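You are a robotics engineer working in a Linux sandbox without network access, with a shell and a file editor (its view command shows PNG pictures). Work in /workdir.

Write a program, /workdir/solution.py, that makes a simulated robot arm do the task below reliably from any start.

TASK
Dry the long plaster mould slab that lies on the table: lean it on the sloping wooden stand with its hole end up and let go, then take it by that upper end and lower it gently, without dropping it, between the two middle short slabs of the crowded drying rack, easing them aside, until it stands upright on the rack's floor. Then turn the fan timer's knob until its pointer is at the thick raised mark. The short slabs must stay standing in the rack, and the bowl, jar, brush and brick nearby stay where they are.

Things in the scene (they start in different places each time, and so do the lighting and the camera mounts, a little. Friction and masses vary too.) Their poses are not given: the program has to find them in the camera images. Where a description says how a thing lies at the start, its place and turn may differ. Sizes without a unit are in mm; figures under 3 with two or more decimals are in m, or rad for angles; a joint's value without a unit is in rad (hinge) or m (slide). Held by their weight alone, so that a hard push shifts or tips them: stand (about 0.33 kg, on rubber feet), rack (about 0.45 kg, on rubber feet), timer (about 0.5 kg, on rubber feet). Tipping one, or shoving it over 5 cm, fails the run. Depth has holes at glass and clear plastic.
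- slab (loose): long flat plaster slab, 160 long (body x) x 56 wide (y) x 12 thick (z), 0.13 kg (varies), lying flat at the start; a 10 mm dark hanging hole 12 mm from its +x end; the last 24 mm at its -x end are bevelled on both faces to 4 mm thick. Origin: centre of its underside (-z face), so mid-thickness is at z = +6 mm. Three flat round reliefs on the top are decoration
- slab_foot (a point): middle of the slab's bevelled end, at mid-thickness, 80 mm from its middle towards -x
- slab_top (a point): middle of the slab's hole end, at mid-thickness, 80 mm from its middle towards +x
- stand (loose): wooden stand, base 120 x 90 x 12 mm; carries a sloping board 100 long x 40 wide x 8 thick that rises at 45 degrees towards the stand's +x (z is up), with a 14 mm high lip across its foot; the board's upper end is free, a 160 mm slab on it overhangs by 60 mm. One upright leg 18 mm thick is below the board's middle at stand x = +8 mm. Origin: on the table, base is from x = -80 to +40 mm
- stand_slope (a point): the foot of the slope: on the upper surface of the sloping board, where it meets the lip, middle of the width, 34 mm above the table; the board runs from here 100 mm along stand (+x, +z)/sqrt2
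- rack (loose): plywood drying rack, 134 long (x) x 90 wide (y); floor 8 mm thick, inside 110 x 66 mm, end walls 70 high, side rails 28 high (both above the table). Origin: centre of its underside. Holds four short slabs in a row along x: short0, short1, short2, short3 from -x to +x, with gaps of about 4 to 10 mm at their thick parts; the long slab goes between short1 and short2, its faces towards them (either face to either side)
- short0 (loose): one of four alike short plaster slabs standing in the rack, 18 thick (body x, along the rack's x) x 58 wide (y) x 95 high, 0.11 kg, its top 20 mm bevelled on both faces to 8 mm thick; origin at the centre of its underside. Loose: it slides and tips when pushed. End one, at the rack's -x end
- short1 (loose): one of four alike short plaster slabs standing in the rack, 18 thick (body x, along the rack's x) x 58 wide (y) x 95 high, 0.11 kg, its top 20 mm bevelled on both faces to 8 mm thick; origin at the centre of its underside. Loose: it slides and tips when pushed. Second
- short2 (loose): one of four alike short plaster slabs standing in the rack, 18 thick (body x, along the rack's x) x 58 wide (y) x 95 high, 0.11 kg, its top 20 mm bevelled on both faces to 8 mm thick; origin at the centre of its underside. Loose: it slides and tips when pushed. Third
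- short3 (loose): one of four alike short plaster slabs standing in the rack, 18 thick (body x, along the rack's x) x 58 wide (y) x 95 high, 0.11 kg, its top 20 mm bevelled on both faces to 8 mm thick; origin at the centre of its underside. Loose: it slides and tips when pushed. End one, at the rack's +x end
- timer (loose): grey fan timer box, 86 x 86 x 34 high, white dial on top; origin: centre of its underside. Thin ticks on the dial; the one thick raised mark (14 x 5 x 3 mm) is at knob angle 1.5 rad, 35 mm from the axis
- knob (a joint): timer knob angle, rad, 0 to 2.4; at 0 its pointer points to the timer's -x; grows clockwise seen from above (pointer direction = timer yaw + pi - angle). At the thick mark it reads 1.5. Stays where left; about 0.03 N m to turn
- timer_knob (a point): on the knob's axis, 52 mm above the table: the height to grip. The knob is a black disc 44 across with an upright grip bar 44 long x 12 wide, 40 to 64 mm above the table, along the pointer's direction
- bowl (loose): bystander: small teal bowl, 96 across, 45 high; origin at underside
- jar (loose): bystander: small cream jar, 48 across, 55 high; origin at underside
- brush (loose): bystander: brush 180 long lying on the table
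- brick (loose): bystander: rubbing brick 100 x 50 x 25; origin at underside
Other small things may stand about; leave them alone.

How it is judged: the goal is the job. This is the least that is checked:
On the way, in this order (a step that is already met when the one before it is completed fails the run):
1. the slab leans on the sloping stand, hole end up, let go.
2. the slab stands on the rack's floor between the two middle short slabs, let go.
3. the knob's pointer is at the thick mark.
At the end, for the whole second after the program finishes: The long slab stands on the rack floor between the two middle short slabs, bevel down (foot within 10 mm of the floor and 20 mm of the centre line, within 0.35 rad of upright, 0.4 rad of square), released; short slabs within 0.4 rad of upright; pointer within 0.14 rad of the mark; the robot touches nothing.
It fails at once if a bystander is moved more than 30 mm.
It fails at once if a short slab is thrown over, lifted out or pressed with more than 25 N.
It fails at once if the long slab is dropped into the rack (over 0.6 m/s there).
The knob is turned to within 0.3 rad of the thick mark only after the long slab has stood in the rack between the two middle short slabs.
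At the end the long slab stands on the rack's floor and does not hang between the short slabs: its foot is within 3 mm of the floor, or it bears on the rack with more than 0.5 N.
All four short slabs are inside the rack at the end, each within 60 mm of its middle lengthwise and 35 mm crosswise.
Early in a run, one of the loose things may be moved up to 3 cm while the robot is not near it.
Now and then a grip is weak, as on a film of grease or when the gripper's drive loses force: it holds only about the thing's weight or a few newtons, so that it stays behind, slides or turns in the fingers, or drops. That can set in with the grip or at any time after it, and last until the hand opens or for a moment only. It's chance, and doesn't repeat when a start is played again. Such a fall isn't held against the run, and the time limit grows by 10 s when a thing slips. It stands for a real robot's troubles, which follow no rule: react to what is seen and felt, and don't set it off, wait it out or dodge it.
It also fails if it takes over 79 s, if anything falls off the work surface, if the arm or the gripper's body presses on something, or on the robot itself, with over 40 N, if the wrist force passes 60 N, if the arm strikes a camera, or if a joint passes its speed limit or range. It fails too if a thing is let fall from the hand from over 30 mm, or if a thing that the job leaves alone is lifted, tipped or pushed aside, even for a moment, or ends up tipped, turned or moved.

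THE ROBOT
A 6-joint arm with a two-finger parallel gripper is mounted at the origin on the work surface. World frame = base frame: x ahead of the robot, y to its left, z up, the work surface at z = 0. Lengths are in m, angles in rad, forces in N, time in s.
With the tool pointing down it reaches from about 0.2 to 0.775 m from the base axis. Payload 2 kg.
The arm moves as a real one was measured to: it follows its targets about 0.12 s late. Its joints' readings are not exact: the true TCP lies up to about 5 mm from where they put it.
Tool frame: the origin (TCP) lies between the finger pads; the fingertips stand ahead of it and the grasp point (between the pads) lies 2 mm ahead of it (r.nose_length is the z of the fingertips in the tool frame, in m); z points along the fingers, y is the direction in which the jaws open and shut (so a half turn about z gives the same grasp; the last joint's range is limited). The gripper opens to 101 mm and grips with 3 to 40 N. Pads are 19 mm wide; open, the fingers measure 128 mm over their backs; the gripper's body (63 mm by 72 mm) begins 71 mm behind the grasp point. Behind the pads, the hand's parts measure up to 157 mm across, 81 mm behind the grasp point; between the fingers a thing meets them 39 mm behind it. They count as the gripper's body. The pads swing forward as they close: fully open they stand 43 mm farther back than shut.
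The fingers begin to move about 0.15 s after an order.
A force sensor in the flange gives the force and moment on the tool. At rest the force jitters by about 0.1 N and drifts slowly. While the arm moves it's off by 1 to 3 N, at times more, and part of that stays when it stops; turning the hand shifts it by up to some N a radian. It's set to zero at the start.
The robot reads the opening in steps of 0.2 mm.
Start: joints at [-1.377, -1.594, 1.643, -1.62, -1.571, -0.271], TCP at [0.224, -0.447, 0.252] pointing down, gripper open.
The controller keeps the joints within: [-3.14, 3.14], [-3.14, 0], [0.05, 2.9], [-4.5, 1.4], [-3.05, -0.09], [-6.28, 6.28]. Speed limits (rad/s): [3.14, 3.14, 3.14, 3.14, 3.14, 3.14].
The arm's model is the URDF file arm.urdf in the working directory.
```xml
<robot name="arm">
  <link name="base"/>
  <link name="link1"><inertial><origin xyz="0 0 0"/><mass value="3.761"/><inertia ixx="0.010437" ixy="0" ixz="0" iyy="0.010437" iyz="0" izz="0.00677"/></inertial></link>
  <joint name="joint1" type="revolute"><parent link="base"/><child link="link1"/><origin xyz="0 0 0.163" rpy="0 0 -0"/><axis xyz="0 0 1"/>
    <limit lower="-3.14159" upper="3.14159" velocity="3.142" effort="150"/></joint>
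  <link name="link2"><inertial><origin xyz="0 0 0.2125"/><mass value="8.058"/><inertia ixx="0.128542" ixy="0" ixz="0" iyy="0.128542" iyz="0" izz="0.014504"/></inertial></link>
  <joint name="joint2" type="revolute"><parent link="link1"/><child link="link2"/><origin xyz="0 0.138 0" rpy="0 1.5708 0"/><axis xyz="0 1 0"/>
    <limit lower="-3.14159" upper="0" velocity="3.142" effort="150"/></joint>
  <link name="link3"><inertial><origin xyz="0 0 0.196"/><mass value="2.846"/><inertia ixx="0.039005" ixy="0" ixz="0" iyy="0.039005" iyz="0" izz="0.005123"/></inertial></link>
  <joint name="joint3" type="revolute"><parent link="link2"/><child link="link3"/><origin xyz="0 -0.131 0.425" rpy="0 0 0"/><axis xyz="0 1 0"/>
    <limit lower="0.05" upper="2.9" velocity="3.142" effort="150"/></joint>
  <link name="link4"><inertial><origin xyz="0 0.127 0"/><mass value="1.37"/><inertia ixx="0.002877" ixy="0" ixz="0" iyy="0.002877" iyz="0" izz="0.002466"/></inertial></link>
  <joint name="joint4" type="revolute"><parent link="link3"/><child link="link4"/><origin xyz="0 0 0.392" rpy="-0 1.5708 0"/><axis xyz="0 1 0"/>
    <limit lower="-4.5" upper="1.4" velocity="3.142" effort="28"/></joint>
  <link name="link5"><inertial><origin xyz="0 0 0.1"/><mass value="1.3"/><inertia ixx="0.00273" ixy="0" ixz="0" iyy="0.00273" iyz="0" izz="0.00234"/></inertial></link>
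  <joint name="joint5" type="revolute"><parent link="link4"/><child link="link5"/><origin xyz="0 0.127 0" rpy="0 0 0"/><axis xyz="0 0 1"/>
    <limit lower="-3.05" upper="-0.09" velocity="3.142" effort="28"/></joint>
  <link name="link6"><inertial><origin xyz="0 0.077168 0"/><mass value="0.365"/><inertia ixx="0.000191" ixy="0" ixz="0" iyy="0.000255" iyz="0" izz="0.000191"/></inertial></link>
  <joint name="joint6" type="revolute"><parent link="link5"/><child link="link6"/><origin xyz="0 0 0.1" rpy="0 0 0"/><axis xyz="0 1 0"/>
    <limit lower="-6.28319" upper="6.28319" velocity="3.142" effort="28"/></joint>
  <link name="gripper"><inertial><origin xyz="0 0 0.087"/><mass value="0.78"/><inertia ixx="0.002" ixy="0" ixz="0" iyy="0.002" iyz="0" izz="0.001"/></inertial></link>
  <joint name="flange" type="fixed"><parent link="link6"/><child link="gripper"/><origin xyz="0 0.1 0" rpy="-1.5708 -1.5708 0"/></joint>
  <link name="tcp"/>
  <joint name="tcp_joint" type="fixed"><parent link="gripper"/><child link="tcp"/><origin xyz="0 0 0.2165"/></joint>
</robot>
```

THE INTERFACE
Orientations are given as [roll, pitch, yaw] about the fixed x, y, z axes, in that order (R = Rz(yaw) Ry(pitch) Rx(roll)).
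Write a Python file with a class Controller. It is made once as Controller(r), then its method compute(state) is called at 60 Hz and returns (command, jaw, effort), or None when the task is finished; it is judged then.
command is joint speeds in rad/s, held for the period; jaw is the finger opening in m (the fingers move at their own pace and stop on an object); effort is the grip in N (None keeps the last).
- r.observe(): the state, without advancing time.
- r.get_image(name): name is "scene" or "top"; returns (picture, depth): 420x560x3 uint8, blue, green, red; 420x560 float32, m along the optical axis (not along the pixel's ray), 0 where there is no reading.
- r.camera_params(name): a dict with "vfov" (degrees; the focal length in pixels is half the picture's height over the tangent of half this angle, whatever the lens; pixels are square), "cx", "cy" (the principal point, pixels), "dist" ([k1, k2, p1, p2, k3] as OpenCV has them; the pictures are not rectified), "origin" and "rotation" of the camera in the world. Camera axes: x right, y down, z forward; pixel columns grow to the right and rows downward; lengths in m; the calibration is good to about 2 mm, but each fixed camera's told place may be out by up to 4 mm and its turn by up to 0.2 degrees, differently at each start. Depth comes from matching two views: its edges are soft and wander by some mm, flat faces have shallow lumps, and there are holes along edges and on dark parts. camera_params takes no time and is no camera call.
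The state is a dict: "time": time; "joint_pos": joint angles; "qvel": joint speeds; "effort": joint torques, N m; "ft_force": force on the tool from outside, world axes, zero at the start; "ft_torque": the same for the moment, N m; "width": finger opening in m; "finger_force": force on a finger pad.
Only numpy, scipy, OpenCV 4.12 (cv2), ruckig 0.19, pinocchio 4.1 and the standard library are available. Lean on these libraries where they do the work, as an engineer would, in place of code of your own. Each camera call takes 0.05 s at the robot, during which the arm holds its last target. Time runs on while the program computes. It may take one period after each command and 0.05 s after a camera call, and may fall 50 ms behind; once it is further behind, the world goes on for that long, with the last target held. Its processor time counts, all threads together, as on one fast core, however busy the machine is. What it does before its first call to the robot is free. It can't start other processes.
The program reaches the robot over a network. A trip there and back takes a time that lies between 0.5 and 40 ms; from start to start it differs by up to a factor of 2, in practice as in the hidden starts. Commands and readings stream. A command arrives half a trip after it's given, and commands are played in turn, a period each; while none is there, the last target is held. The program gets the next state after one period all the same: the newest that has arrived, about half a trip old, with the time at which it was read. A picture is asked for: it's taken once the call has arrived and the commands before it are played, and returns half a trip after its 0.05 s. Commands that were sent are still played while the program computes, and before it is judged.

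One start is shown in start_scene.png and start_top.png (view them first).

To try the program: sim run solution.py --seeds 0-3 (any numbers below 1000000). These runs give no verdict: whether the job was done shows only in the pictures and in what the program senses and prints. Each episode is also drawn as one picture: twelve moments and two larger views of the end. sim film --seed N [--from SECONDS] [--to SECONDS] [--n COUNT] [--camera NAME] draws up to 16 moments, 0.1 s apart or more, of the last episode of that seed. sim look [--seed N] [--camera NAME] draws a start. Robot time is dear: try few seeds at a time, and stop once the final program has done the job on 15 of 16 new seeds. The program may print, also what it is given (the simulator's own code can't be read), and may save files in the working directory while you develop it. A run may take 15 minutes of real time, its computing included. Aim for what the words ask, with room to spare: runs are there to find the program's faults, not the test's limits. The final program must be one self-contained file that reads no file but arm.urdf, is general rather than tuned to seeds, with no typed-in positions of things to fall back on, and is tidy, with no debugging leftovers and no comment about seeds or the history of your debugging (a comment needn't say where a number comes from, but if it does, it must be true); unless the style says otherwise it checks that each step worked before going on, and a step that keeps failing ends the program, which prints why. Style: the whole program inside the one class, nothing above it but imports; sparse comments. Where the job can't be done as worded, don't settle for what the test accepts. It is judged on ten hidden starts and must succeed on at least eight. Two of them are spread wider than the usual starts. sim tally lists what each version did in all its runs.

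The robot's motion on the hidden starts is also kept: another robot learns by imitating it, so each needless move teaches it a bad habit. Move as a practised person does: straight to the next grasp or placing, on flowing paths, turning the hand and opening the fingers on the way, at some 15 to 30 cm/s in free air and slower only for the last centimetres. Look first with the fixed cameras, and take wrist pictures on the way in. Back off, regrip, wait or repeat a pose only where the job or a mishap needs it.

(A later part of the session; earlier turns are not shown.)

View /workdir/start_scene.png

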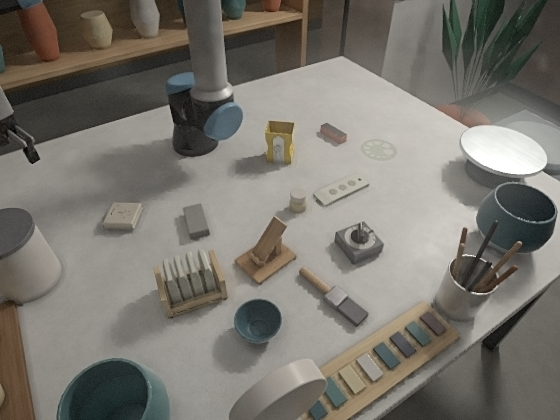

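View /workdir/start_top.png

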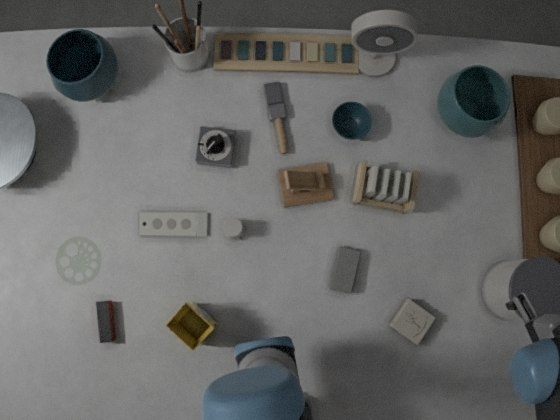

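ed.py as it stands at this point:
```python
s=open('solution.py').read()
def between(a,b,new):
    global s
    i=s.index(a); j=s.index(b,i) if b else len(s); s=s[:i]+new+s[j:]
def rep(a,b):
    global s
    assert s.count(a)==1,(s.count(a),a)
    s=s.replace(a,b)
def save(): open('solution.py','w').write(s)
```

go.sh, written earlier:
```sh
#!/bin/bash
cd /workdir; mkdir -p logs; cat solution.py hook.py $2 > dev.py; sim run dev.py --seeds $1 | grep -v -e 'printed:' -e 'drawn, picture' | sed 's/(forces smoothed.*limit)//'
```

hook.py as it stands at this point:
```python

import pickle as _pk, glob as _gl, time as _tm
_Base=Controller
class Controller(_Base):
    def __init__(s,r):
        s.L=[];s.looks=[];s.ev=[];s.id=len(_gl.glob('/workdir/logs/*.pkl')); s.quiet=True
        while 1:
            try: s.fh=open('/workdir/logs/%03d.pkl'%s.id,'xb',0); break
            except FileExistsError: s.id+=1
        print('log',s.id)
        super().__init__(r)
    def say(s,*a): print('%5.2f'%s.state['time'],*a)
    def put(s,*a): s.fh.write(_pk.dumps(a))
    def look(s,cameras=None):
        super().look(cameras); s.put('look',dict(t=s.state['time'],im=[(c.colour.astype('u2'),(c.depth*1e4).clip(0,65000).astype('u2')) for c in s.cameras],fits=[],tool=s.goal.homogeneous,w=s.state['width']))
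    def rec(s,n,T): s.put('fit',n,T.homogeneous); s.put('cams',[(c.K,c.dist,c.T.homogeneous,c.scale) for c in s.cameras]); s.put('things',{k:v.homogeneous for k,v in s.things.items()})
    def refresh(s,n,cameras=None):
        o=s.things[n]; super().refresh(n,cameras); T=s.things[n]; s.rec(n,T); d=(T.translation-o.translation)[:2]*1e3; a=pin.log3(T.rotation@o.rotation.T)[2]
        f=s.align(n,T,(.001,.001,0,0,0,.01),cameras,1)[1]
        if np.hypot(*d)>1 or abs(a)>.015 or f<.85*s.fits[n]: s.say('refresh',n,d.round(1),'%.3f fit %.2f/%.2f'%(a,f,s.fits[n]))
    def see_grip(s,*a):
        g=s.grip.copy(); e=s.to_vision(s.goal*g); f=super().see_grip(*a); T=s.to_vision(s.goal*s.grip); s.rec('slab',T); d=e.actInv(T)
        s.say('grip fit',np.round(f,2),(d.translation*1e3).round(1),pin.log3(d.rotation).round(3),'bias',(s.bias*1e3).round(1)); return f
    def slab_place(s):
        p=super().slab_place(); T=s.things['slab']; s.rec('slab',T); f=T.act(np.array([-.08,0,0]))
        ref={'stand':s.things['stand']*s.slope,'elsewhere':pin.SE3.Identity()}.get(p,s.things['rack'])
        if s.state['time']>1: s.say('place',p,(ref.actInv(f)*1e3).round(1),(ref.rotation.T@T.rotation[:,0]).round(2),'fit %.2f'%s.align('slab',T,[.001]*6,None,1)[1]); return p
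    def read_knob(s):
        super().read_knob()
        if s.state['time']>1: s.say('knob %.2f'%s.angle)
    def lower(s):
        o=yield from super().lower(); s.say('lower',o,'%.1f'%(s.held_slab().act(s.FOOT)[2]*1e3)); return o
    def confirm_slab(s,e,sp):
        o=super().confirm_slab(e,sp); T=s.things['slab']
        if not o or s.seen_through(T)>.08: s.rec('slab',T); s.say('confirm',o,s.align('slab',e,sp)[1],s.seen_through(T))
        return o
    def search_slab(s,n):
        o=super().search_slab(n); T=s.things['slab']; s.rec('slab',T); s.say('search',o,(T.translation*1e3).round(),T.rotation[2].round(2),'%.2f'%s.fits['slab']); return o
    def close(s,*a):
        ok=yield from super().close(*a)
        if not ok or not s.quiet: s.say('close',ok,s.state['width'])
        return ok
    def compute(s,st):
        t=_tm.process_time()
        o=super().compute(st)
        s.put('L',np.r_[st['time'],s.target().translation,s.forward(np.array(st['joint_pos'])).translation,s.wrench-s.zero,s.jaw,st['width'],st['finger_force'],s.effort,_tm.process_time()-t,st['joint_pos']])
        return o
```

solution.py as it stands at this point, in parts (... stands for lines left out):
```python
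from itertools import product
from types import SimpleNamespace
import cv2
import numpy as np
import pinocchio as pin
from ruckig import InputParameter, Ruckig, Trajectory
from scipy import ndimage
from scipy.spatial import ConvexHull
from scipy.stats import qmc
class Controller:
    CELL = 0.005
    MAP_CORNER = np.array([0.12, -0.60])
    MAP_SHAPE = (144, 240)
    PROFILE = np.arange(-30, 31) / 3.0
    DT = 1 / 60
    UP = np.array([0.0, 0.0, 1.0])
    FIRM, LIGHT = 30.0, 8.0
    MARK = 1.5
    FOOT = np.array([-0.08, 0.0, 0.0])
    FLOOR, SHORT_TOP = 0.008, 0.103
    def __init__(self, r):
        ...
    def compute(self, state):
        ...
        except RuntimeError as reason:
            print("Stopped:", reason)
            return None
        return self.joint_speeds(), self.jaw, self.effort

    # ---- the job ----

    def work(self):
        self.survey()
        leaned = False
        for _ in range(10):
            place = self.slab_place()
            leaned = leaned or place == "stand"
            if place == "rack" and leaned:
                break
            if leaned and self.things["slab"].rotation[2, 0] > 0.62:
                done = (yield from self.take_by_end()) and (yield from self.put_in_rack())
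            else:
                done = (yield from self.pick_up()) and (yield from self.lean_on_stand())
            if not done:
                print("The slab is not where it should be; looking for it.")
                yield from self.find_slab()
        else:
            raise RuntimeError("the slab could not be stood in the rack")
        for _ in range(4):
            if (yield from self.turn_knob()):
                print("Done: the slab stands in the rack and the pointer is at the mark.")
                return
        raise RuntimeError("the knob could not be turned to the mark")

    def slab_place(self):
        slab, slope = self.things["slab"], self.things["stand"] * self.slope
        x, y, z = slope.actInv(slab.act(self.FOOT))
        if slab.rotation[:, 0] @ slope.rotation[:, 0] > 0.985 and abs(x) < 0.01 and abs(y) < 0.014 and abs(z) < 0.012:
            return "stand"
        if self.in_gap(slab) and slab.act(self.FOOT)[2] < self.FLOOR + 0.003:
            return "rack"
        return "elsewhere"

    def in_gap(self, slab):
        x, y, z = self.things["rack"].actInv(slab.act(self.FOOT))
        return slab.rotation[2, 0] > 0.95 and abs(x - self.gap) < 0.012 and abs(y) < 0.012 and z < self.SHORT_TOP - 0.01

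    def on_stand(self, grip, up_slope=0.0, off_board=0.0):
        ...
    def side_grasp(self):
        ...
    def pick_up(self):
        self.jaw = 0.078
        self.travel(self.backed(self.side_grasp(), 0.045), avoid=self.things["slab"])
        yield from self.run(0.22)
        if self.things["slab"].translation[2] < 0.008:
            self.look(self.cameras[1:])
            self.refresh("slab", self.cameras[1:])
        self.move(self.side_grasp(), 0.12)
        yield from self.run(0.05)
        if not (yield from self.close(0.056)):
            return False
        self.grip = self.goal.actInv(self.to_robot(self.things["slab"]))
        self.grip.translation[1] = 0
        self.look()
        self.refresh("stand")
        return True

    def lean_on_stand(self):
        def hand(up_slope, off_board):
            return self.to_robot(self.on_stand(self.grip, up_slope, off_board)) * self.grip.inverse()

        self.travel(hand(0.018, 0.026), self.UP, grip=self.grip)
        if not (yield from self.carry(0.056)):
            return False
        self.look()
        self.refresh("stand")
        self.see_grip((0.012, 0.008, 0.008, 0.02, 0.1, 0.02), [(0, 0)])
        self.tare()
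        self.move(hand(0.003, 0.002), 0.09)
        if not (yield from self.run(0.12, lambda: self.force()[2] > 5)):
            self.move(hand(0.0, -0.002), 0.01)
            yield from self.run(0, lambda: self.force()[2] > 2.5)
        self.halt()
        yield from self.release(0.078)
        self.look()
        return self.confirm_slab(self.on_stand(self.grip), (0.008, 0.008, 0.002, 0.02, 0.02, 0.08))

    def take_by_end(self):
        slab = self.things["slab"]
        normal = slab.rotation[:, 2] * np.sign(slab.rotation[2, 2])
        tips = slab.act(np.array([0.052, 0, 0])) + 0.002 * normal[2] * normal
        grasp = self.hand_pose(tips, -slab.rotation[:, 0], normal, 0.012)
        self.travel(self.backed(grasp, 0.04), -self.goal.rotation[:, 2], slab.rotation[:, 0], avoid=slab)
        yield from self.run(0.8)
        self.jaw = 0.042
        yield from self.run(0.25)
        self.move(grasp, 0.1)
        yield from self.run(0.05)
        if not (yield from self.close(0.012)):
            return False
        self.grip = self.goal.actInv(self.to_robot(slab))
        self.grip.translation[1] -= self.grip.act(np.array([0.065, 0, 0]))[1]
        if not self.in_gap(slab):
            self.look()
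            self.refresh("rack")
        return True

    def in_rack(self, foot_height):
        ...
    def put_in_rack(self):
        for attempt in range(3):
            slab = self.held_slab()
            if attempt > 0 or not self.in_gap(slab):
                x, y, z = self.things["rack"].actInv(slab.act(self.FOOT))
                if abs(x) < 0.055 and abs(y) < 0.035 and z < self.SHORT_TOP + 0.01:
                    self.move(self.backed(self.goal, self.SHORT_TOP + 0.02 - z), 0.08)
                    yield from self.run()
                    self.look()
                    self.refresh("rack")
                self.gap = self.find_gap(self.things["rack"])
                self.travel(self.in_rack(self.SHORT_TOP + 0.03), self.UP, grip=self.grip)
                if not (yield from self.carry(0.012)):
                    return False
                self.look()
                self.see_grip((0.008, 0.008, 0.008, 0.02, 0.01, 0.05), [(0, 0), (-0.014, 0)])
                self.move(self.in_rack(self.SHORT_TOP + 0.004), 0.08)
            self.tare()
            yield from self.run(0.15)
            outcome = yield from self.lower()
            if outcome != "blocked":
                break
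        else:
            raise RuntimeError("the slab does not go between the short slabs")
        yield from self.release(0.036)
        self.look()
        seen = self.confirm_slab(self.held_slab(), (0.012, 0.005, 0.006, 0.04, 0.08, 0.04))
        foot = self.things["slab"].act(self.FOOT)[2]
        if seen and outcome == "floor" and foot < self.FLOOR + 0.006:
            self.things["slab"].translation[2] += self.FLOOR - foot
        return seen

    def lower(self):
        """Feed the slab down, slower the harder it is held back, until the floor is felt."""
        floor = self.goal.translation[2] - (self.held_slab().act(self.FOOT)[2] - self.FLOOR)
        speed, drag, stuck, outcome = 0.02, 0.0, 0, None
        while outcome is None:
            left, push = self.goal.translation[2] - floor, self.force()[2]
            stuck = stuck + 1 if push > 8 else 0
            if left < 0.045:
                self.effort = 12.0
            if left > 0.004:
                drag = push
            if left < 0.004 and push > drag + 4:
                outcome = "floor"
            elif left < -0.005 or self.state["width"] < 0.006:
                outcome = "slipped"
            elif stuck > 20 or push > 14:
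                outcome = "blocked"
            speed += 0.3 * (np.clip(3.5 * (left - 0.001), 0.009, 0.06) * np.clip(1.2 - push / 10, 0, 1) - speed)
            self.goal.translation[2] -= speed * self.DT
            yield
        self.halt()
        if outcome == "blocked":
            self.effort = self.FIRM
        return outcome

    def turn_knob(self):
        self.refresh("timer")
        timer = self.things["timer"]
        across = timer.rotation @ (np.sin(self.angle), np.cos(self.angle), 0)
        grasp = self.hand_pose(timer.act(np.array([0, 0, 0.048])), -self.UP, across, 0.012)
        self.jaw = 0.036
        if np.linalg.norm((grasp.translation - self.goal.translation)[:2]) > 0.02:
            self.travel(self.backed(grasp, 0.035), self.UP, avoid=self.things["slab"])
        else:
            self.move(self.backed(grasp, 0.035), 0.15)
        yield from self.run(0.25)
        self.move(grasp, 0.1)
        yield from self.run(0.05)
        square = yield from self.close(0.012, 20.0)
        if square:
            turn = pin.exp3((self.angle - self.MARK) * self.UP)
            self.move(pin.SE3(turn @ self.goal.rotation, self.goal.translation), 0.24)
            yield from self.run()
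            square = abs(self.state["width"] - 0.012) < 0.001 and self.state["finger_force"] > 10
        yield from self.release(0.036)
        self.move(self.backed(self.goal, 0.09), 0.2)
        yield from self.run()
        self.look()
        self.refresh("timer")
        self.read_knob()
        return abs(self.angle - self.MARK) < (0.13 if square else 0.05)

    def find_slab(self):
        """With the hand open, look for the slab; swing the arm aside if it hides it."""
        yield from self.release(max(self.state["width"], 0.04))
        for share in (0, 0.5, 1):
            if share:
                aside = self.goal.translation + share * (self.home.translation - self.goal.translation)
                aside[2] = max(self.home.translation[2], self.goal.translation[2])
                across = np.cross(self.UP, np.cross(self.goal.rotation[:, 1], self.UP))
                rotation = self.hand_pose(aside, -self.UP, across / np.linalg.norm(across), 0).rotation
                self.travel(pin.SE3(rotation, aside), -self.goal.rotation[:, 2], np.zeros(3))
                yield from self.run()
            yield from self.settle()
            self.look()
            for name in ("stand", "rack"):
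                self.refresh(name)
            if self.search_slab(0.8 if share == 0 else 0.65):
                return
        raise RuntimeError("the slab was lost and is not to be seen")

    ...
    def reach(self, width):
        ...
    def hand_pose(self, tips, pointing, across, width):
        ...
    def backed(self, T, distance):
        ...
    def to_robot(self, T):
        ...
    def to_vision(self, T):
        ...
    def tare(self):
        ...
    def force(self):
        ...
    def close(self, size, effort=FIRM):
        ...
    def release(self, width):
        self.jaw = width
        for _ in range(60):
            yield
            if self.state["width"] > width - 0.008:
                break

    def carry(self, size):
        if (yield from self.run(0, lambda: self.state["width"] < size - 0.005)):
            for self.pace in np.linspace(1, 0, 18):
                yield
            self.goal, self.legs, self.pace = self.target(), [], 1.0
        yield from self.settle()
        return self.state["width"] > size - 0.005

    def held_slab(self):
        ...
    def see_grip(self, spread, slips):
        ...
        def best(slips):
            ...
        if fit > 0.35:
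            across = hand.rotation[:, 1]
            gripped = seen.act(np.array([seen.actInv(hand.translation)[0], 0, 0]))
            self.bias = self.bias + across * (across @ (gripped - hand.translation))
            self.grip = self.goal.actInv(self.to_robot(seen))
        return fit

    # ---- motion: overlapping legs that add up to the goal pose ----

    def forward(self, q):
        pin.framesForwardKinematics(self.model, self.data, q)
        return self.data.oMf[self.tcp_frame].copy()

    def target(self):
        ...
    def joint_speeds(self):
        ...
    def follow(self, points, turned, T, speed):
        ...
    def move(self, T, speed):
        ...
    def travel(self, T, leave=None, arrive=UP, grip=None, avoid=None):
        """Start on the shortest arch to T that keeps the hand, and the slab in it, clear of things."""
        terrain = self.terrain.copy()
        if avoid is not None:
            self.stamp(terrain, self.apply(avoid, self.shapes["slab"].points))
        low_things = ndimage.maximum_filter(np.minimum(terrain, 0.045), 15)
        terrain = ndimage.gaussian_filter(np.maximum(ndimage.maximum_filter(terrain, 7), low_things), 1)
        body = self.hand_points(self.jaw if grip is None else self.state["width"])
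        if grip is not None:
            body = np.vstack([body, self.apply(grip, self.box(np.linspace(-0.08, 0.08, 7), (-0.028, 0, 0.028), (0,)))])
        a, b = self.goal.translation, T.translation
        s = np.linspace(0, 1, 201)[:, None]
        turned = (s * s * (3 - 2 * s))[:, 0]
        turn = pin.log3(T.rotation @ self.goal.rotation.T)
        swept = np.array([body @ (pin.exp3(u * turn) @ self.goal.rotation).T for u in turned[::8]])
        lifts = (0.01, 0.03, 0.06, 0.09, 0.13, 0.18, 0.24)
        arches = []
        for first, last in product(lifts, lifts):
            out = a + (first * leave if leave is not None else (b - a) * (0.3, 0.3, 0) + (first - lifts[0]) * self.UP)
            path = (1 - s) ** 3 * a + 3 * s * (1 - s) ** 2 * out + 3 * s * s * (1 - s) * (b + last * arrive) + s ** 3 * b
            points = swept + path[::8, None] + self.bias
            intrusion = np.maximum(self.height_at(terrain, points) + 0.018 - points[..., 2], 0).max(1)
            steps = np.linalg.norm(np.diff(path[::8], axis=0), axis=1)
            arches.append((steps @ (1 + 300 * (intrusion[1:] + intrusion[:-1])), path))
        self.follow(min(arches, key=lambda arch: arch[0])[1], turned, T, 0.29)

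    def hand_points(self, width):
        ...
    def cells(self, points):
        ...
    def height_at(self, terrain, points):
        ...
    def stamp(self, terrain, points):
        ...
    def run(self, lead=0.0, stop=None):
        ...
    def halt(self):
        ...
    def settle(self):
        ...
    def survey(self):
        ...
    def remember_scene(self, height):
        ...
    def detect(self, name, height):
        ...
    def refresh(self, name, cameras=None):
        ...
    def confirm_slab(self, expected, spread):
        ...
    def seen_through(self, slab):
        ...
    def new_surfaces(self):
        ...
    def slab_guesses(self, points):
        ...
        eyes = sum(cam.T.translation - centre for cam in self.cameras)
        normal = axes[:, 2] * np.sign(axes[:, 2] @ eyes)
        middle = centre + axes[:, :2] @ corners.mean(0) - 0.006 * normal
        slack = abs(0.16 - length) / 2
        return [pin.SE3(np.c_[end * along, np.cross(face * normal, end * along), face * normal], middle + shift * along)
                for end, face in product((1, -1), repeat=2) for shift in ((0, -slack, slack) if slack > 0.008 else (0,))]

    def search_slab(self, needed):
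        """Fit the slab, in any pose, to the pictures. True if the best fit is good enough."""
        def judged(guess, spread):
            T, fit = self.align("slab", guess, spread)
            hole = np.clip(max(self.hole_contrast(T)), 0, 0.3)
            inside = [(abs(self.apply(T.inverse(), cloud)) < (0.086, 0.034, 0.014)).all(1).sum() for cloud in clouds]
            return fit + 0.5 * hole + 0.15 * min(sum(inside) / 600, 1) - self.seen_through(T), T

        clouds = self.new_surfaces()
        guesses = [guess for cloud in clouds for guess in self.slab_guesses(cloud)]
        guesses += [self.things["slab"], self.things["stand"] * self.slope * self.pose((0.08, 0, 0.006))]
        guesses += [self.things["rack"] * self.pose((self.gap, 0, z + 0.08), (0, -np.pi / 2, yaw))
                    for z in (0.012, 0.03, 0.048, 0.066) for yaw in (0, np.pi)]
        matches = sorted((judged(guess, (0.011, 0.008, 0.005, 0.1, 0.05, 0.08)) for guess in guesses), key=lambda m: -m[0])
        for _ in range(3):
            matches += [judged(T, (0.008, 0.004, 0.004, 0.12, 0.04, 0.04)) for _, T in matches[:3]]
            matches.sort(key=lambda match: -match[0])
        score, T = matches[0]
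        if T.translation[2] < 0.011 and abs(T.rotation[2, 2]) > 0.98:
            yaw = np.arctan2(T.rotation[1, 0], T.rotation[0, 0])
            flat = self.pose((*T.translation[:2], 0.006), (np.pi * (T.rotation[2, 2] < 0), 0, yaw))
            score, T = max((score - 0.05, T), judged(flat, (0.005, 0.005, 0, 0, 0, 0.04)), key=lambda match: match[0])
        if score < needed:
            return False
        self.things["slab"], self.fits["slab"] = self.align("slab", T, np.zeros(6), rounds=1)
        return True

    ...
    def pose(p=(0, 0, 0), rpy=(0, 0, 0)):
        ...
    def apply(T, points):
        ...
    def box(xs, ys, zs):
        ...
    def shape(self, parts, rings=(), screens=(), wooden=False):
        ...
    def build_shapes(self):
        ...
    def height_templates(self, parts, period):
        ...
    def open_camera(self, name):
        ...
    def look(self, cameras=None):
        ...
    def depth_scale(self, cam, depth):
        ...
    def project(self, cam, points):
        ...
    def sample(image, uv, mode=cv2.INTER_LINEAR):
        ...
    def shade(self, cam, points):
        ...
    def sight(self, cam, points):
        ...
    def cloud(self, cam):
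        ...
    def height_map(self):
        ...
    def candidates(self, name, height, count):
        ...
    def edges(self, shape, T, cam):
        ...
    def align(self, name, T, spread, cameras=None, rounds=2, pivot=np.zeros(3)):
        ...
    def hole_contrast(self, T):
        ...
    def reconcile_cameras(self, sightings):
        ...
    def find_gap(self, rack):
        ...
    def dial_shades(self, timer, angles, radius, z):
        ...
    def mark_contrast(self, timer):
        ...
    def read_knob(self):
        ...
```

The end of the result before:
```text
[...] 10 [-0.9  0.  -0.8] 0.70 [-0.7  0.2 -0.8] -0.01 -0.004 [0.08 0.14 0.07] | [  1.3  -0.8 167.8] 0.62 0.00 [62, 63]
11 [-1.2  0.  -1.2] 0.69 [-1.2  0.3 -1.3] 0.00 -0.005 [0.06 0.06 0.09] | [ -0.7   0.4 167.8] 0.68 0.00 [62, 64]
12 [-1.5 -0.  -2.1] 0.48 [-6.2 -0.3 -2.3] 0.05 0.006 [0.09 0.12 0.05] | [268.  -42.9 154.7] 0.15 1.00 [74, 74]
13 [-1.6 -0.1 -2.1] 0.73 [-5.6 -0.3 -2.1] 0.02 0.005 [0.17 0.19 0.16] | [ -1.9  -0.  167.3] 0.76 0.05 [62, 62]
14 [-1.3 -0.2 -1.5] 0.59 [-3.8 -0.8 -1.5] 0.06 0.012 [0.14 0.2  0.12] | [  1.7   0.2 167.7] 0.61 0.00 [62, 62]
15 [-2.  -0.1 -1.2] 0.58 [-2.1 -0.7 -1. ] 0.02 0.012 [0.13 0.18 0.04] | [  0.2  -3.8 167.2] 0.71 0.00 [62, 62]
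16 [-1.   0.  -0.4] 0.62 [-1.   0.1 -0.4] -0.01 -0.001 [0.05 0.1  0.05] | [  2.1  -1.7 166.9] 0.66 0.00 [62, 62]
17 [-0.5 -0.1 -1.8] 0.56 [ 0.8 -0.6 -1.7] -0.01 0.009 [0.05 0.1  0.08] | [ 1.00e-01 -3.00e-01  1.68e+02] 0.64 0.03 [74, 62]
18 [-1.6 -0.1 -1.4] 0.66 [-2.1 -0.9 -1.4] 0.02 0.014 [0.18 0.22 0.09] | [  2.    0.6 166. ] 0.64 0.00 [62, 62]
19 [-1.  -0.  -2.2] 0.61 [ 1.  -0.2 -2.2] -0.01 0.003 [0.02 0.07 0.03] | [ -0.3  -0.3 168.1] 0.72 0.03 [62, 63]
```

```bash
cd /workdir; python - <<'E'
from ed import *
between("    def work(self):","    def slab_place",'''    def work(self):
        self.survey()
        leaned = False
        for _ in range(10):
            place = self.slab_place()
            leaned = leaned or place == "stand"
            if leaned and place == "rack":
                if (yield from self.set_timer()):
                    print("Done: the slab stands in the rack and the pointer is at the mark.")
                    return
                done = False
            elif leaned and self.things["slab"].rotation[2, 0] > 0.62:
                done = (yield from self.take_by_end()) and (yield from self.put_in_rack())
            else:
                done = (yield from self.pick_up()) and (yield from self.lean_on_stand())
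            if not done:
                print("The slab is not where it should be; looking for it.")
                yield from self.find_slab()
        raise RuntimeError("the slab could not be stood in the rack")

''')
rep("slab.act(self.FOOT)[2] < self.FLOOR + 0.003","slab.act(self.FOOT)[2] < self.FLOOR + 0.0025")
rep("return slab.rotation[2, 0] > 0.95 and abs(x - self.gap) < 0.012 and abs(y) < 0.012 and z < self.SHORT_TOP - 0.01",
    "return slab.rotation[2, 0] > 0.96 and abs(x - self.gap) < 0.012 and abs(y) < 0.009 and z < self.SHORT_TOP - 0.01")
rep('''        self.see_grip((0.012, 0.008, 0.008, 0.02, 0.1, 0.02), [(0, 0)])
''','''        expected = self.held_slab()
        self.see_grip((0.012, 0.008, 0.008, 0.02, 0.1, 0.02))
        normal = expected.rotation[:, 2]
        self.shift_bias(normal * np.clip(normal @ (self.held_slab().translation - expected.translation), -0.003, 0.003))
''')
rep("0.002 * normal[2] * normal","0.003 * normal[2] * normal")
rep('''        self.travel(self.backed(grasp, 0.04), -self.goal.rotation[:, 2], slab.rotation[:, 0], avoid=slab)
''','''        self.travel(self.backed(grasp, 0.04), -self.goal.rotation[:, 2], slab.rotation[:, 0], avoid=slab)
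''')
between("                self.look()\n                self.see_grip((0.008","                self.move(self.in_rack(self.SHORT_TOP + 0.004)",'''                if attempt > 0 or not self.grip_unchanged():
                    yield from self.show_slab()
''')
between('''        seen = self.confirm_slab(self.held_slab()''',"    def lower(self)",'''        seen = self.confirm_slab(self.held_slab(), (0.008, 0.001, 0.006, 0.04, 0.08, 0.01))
        foot = self.things["slab"].act(self.FOOT)[2]
        if outcome == "floor" and foot < self.FLOOR + 0.007:
            self.things["slab"].translation[2] += self.FLOOR - foot
        self.doubly_seen = False
        return seen and self.slab_place() == "rack"

    def grip_unchanged(self):
        """Check the hanging slab. The wrist hides it from the top camera, so its sideways place is kept."""
        self.look(self.cameras[1:])
        expected, pads = self.held_slab(), np.array([0.06, 0, 0])
        seen, fit = self.align("slab", expected, (0.003, 0.0007, 0.006, 0.01, 0.004, 0.004), self.cameras[1:], pivot=pads)
        for slide in (0, -0.011, -0.022):
            other, score = self.align("slab", expected * self.pose((slide, 0, 0)), (0.007, 0.0007, 0.006, 0.01, 0.004, 0.1),
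                                      self.cameras[1:], pivot=pads)
            slip = expected.actInv(other)
            if score > fit + 0.03 and (abs(slip.translation[0]) > 0.007 or abs(slip.rotation[1, 0]) > 0.04):
                return False
        if fit > 0.42:
            self.adopt_grip(seen)
        return fit > 0.42

    def show_slab(self):
        """Tip the hand out of the top camera's way, measure the slab with both cameras, and tip back."""
        foot = self.pose((self.goal * self.grip).act(self.FOOT))
        away = np.sign(self.cameras[0].T.translation[1] - foot.translation[1])
        self.move(foot * self.pose((0, 0, 0.01), (0.25 * away, 0, 0)) * foot.inverse() * self.goal, 0.15)
        yield from self.run()
        yield from self.settle()
        self.look()
        self.see_grip((0.01, 0.007, 0.005, 0.015, 0.01, 0.08), slipped=True)
        self.move(self.in_rack(self.SHORT_TOP + 0.02), 0.15)
        yield from self.run()

''')
rep('''                outcome = "blocked"
''','''                outcome = "floor" if left < 0.007 else "blocked"
''')
between("    def turn_knob(self):","    def find_slab",'''    def set_timer(self):
        """Turn the knob to the mark. False, with the knob left alone, if the slab no longer stands."""
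        for attempt in range(4):
            square = yield from self.grip_knob()
            if attempt == 0 and not self.doubly_seen and not self.slab_stands():
                return False
            if square:
                turn = pin.exp3((self.angle - self.MARK) * self.UP)
                self.move(pin.SE3(turn @ self.goal.rotation, self.goal.translation), 0.24)
                yield from self.run()
                square = abs(self.state["width"] - 0.012) < 0.0015 and self.state["finger_force"] > 10
            yield from self.release(0.036)
            self.move(self.backed(self.goal, 0.09), 0.2)
            yield from self.run()
            self.look()
            self.refresh("timer")
            self.read_knob()
            if abs(self.angle - self.MARK) < (0.13 if square else 0.05):
                return True
        raise RuntimeError("the knob could not be turned to the mark")

    def grip_knob(self):
        self.refresh("timer")
        timer = self.things["timer"]
        across = timer.rotation @ (np.sin(self.angle), np.cos(self.angle), 0)
        grasp = self.hand_pose(timer.act(np.array([0, 0, 0.048])), -self.UP, across, 0.012)
        self.jaw = 0.036
        if np.linalg.norm((grasp.translation - self.goal.translation)[:2]) < 0.02:
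            self.move(self.backed(grasp, 0.035), 0.15)
        else:
            if np.linalg.norm(self.things["slab"].act(-self.FOOT) - self.goal.translation) < 0.04:
                yield from self.withdraw()
            self.travel(self.backed(grasp, 0.035), self.UP, avoid=self.things["slab"])
        yield from self.run(0.25)
        self.move(grasp, 0.1)
        yield from self.run(0.05)
        return (yield from self.close(0.012, 20.0))

    def slab_stands(self):
        """With the arm away from the rack, both cameras show how high the slab's top is."""
        self.look()
        slab = self.things["slab"]
        for spread in ((0.008, 0.006, 0.008, 0.04, 0.02, 0.02), (0.003, 0.003, 0.003, 0.03, 0.02, 0.02)):
            slab, fit = self.align("slab top", slab, spread, pivot=-self.FOOT)
        return fit > 0.42 and self.in_gap(slab) and slab.act(self.FOOT)[2] < self.FLOOR + 0.003

''')
rep('''            if share:
                aside =''','''            if share:
                if self.goal.translation[2] < self.home.translation[2] - 0.02:
                    yield from self.withdraw()
                aside =''')
rep('''    def carry(self, size):''','''    def withdraw(self):
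        self.move(self.backed(self.goal, 0.04), 0.2)
        yield from self.run(0.32)

    def carry(self, size):''')
between("    def see_grip(","    # ---- motion",'''    def see_grip(self, spread, slipped=False):
        """Measure the slab in the hand; search farther if it may have slid or turned between the pads."""
        seen, fit = self.align("slab", self.held_slab(), spread)
        if slipped or fit < 0.55:
            pads = self.pose((0, 0, self.reach(self.state["width"]) - 0.008))
            for slide, turn in product((-0.03, -0.015, 0, 0.015), np.linspace(-0.6, 0.6, 9)):
                grip = pads * self.pose(rpy=(0, turn, 0)) * pads.inverse() * self.grip * self.pose((slide, 0, 0))
                other, score = self.align("slab", self.to_vision(self.goal * grip), spread)
                if score > fit + 0.01:
                    seen, fit = other, score
            seen, fit = self.align("slab", seen, np.array(spread) / 2)
        if fit > 0.4:
            self.adopt_grip(seen)
        return fit

    def adopt_grip(self, seen):
        """The jaws centre the slab, so an offset along them is the disagreement of arm and cameras."""
        self.grip = self.goal.actInv(self.to_robot(seen))
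        gripped = self.grip.act(np.array([self.grip.inverse().translation[0], 0, 0]))
        self.shift_bias(gripped[1] * self.goal.rotation[:, 1])

    def shift_bias(self, shift):
        self.bias = self.bias + shift
        self.grip.translation -= shift @ self.goal.rotation

''')
rep('''        if score < needed:
            return False
''','''        self.doubly_seen = all(len(self.edges(self.shapes["slab"], T, cam)[0]) > 70 for cam in self.cameras)
        if score < needed or not (self.doubly_seen or last_chance or T.translation[2] < 0.007):
            return False
''')
rep("def search_slab(self, needed):","def search_slab(self, needed, last_chance):")
rep("self.search_slab(0.8 if share == 0 else 0.65)","self.search_slab(0.8 if share == 0 else 0.65, share == 1)")
rep("turned[::8]])","turned[::5]])"); rep("path[::8, None]","path[::5, None]"); rep("np.diff(path[::8]","np.diff(path[::5]")
save()
h=open('hook.py').read()
a=h.index("    def see_grip");b=h.index("    def slab_place")
h=h[:a]+'''    def adopt_grip(s,T):
        d=s.held_slab().actInv(T); super().adopt_grip(T); s.rec('slab',T)
        s.say('grip %.2f'%s.align('slab',T,np.zeros(6),s.cameras[1:],1)[1],(d.translation*1e3).round(1),pin.log3(d.rotation).round(3),'bias',(s.bias*1e3).round(1))
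    def show_slab(s):
        s.say('SHOW'); yield from super().show_slab()
    def slab_stands(s):
        o=super().slab_stands(); T,f=s.align('slab top',s.things['slab'],(.008,.006,.008,.04,.02,.02),pivot=-s.FOOT); s.rec('slab',T)
        s.say('stands',o,(s.things['rack'].actInv(T.act(-s.FOOT))*1e3).round(1),'%.2f'%f); return o
'''+h[b:]
h=h.replace("def search_slab(s,n)","def search_slab(s,*n)").replace("search_slab(n)","search_slab(*n)").replace("if s.state['time']>1: s.say('place'","if s.state['time']>1 and p!='rack': s.say('place'")
h=h.replace("import pickle as _pk","np.set_printoptions(suppress=True)\nimport pickle as _pk")
open('hook.py','w').write(h)
E
./go.sh 13,15,20-29 2>&1 | tail -170
```

```text
      File "/workdir/dev.py", line 75, in work
        yield from self.find_slab()
      File "/workdir/dev.py", line 329, in find_slab
        self.refresh(name)
        ~~~~~~~~~~~~^^^^^^
      File "/workdir/dev.py", line 990, in refresh
        o=s.things[n]; super().refresh(n,cameras); T=s.things[n]; s.rec(n,T); d=(T.translation-o.translation)[:2]*1e3; a=pin.log3(T.rotation@o.rotation.T)[2]
                                                                  ~~~~~^^^^^
      File "/workdir/dev.py", line 988, in rec
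        def rec(s,n,T): s.put('fit',n,T.homogeneous); s.put('cams',[(c.K,c.dist,c.T.homogeneous,c.scale) for c in s.cameras]); s.put('things',{k:v.homogeneous for k,v in s.things.items()})
                        ~~~~~^^^^^^^^^^^^^^^^^^^^^^^
      File "/workdir/dev.py", line 985, in put
        def put(s,*a): s.fh.write(_pk.dumps(a))
                       ~~~~~~~~~~^^^^^^^^^^^^^^
    OSError: [Errno 27] File too large
    log 28
     3.29 refresh slab [-27.3   1.6] 0.014 fit 0.66/0.69
    The slab is not where it should be; looking for it.
     5.97 search True [442. 240.   6.] [0. 0. 1.] 0.67
     5.97 place elsewhere [476.9 168.5   6. ] [-0.44  0.9   0.  ] fit 0.67
    10.23 grip 0.75 [-2.7  2.1 -3. ] [-0.003 -0.015 -0.003] bias [-2.  -0.3  0. ]
    11.60 place stand [-0.4 -0.4  5.9] [1. 0. 0.] fit 0.73
    16.78 grip 0.72 [-0.1  0.  -2.7] [-0.001 -0.    -0.   ] bias [-1.9  4.4 -2.1]
    19.54 lower floor 9.0
    The slab is not where it should be; looking for it.
    20.02 search False [ 547. -308.   88.] [ 1.   -0.   -0.01] 0.67
    22.03 search True [ 546. -308.   89.] [ 1.    0.01 -0.01] 0.62
    24.68 lower floor 8.5
    The slab is not where it should be; looking for it.
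    25.15 search False [ 547. -308.   88.] [ 1.    0.01 -0.01] 0.62
    27.25 search True [ 547. -308.   88.] [ 1.    0.01 -0.01] 0.63
    30.22 lower slipped 4.0
    The slab is not where it should be; looking for it.
seed 27: stopped at 32.36 s: the program stopped with an error, or used up its computing time (32.36 s, 2.19 s of it while the program computed)
  peaks : {'wrist_N': 11.02, 'joint_speed': 0.41}
    Traceback (most recent call last):
      File "/workdir/dev.py", line 1022, in compute
        o=super().compute(st)
      File "/workdir/dev.py", line 48, in compute
        next(self.job)
        ~~~~^^^^^^^^^^
      File "/workdir/dev.py", line 75, in work
        yield from self.find_slab()
      File "/workdir/dev.py", line 329, in find_slab
        self.refresh(name)
        ~~~~~~~~~~~~^^^^^^
      File "/workdir/dev.py", line 990, in refresh
        o=s.things[n]; super().refresh(n,cameras); T=s.things[n]; s.rec(n,T); d=(T.translation-o.translation)[:2]*1e3; a=pin.log3(T.rotation@o.rotation.T)[2]
                                                                  ~~~~~^^^^^
      File "/workdir/dev.py", line 988, in rec
        def rec(s,n,T): s.put('fit',n,T.homogeneous); s.put('cams',[(c.K,c.dist,c.T.homogeneous,c.scale) for c in s.cameras]); s.put('things',{k:v.homogeneous for k,v in s.things.items()})
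                        ~~~~~^^^^^^^^^^^^^^^^^^^^^^^
      File "/workdir/dev.py", line 985, in put
        def put(s,*a): s.fh.write(_pk.dumps(a))
                       ~~~~~~~~~~^^^^^^^^^^^^^^
    OSError: [Errno 27] File too large
    log 29
     3.35 refresh slab [0.3 0.1] 0.002 fit 0.61/0.75
     6.49 refresh stand [-0.2 -0.4] 0.002 fit 0.42/0.49
     6.49 grip 0.72 [-1.2 -0.  -0.9] [-0.    -0.009 -0.004] bias [ 0.1 -0.   0. ]
     7.92 place stand [1.2 0.5 5.4] [ 1.   -0.01  0.  ] fit 0.72
    13.07 grip 0.61 [-0.4 -0.  -1.2] [-0.002  0.    -0.   ] bias [ 0.4  1.8 -0.7]
    15.80 lower floor 9.3
    The slab is not where it should be; looking for it.
    16.29 search False [ 525. -240.   88.] [ 1.   -0.   -0.01] 0.75
    18.41 search True [ 527. -240.   88.] [ 1.   -0.02 -0.01] 0.65
    21.11 lower floor 8.0
    The slab is not where it should be; looking for it.
    21.59 search False [ 528. -240.   88.] [ 1.   -0.02 -0.02] 0.65
    23.68 search True [ 528. -240.   88.] [ 1.   -0.01 -0.02] 0.61
    26.40 lower floor 8.2
    The slab is not where it should be; looking for it.
    26.89 search False [ 528. -240.   88.] [ 1.   -0.01 -0.02] 0.61
    28.98 search True [ 528. -240.   88.] [ 1.   -0.01 -0.02] 0.60
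    31.72 lower floor 8.4
    The slab is not where it should be; looking for it.
seed 28: stopped at 31.92 s: the program stopped with an error, or used up its computing time (31.92 s, 2.15 s of it while the program computed)
  peaks : {'wrist_N': 16.85, 'joint_speed': 0.52}
    Traceback (most recent call last):
      File "/workdir/dev.py", line 1022, in compute
        o=super().compute(st)
      File "/workdir/dev.py", line 48, in compute
        next(self.job)
        ~~~~^^^^^^^^^^
      File "/workdir/dev.py", line 75, in work
        yield from self.find_slab()
      File "/workdir/dev.py", line 329, in find_slab
        self.refresh(name)
        ~~~~~~~~~~~~^^^^^^
      File "/workdir/dev.py", line 990, in refresh
        o=s.things[n]; super().refresh(n,cameras); T=s.things[n]; s.rec(n,T); d=(T.translation-o.translation)[:2]*1e3; a=pin.log3(T.rotation@o.rotation.T)[2]
                                                                  ~~~~~^^^^^
      File "/workdir/dev.py", line 988, in rec
        def rec(s,n,T): s.put('fit',n,T.homogeneous); s.put('cams',[(c.K,c.dist,c.T.homogeneous,c.scale) for c in s.cameras]); s.put('things',{k:v.homogeneous for k,v in s.things.items()})
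                        ~~~~~^^^^^^^^^^^^^^^^^^^^^^^
      File "/workdir/dev.py", line 985, in put
        def put(s,*a): s.fh.write(_pk.dumps(a))
                       ~~~~~~~~~~^^^^^^^^^^^^^^
    OSError: [Errno 27] File too large
    log 30
     3.34 refresh slab [-16.8  -5. ] 0.008 fit 0.50/0.63
     6.63 refresh stand [-0.3 -0.6] 0.003 fit 0.42/0.50
     6.63 grip 0.70 [-1.3  0.6 -3.3] [-0.001 -0.009 -0.002] bias [-0.5 -0.2  0. ]
     7.98 place stand [0.1 0.3 5.8] [ 1. -0. -0.] fit 0.70
    13.01 grip 0.52 [-0.7 -0.  -2.8] [-0.001 -0.001  0.   ] bias [-1.8  4.5 -2.1]
    15.35 lower floor 13.8
    The slab is not where it should be; looking for it.
    15.83 search False [ 507. -205.   88.] [ 1.    0.   -0.02] 0.63
    17.94 search True [ 504. -204.   88.] [ 1.    0.02 -0.03] 0.59
    20.66 lower floor 7.7
    The slab is not where it should be; looking for it.
    21.14 search False [ 505. -210.   88.] [ 0.99  0.02 -0.1 ] 0.59
    23.18 search True [ 505. -209.   87.] [ 0.99  0.03 -0.11] 0.62
    25.92 lower floor 7.8
    The slab is not where it should be; looking for it.
    26.40 search False [ 505. -208.   87.] [ 0.99  0.03 -0.13] 0.62
    28.56 search True [ 505. -209.   87.] [ 0.99  0.03 -0.15] 0.63
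    31.29 lower floor 7.4
    31.61 place elsewhere [ 500.4 -194.8    8. ] [ 0.06 -0.18  0.98] fit 0.61
    The slab is not where it should be; looking for it.
seed 29: stopped at 34.33 s: the program stopped with an error, or used up its computing time (34.33 s, 1.52 s of it while the program computed)
  peaks : {'wrist_N': 29.86, 'joint_speed': 0.51}
    Traceback (most recent call last):
      File "/workdir/dev.py", line 1022, in compute
        o=super().compute(st)
      File "/workdir/dev.py", line 48, in compute
        next(self.job)
        ~~~~^^^^^^^^^^
      File "/workdir/dev.py", line 70, in work
        done = (yield from self.take_by_end()) and (yield from self.put_in_rack())
                                                    ^^^^^^^^^^^^^^^^^^^^^^^^^^^^^
      File "/workdir/dev.py", line 197, in put_in_rack
        yield from self.show_slab()
      File "/workdir/dev.py", line 997, in show_slab
        s.say('SHOW'); yield from super().show_slab()
                       ^^^^^^^^^^^^^^^^^^^^^^^^^^^^^^
      File "/workdir/dev.py", line 238, in show_slab
        self.see_grip((0.01, 0.007, 0.005, 0.015, 0.01, 0.08), slipped=True)
        ~~~~~~~~~~~~~^^^^^^^^^^^^^^^^^^^^^^^^^^^^^^^^^^^^^^^^^^^^^^^^^^^^^^^
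      File "/workdir/dev.py", line 414, in see_grip
        self.adopt_grip(seen)
        ~~~~~~~~~~~~~~~^^^^^^
      File "/workdir/dev.py", line 994, in adopt_grip
        d=s.held_slab().actInv(T); super().adopt_grip(T); s.rec('slab',T)
                                                          ~~~~~^^^^^^^^^^
      File "/workdir/dev.py", line 988, in rec
        def rec(s,n,T): s.put('fit',n,T.homogeneous); s.put('cams',[(c.K,c.dist,c.T.homogeneous,c.scale) for c in s.cameras]); s.put('things',{k:v.homogeneous for k,v in s.things.items()})
                        ~~~~~^^^^^^^^^^^^^^^^^^^^^^^
      File "/workdir/dev.py", line 985, in put
        def put(s,*a): s.fh.write(_pk.dumps(a))
                       ~~~~~~~~~~^^^^^^^^^^^^^^
    OSError: [Errno 27] File too large
    log 31
     3.24 refresh slab [28.2 -3.5] -0.001 fit 0.62/0.65
     6.60 grip 0.68 [-1.5 -0.9 -0.1] [-0.001 -0.013 -0.003] bias [0.9 0.1 0. ]
     8.04 place stand [0.9 0.4 6.2] [ 1. -0. -0.] fit 0.66
    13.36 grip 0.63 [-0.   0.  -0.6] [-0.002 -0.     0.   ] bias [ 0.8  0.8 -0.1]
    16.05 lower floor 9.7
    The slab is not where it should be; looking for it.
    16.53 search False [ 515. -331.   88.] [ 1.    0.   -0.02] 0.65
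    18.56 search True [ 518. -331.   86.] [ 1.    0.   -0.02] 0.63
    21.20 lower floor 5.9
    The slab is not where it should be; looking for it.
    21.69 search False [ 518. -331.   88.] [ 1.    0.   -0.02] 0.63
    23.69 search True [ 522. -330.   86.] [ 1.   -0.06 -0.03] 0.59
    23.69 place elsewhere [ 526.8 -327.2    6.4] [-0.05 -0.04  1.  ] fit 0.59
    28.89 grip 0.60 [0.1 0.  0.4] [-0.002 -0.    -0.   ] bias [ 0.9  0.3 -0.1]
    30.99 lower blocked 23.1
    33.23 SHOW
12 run
```

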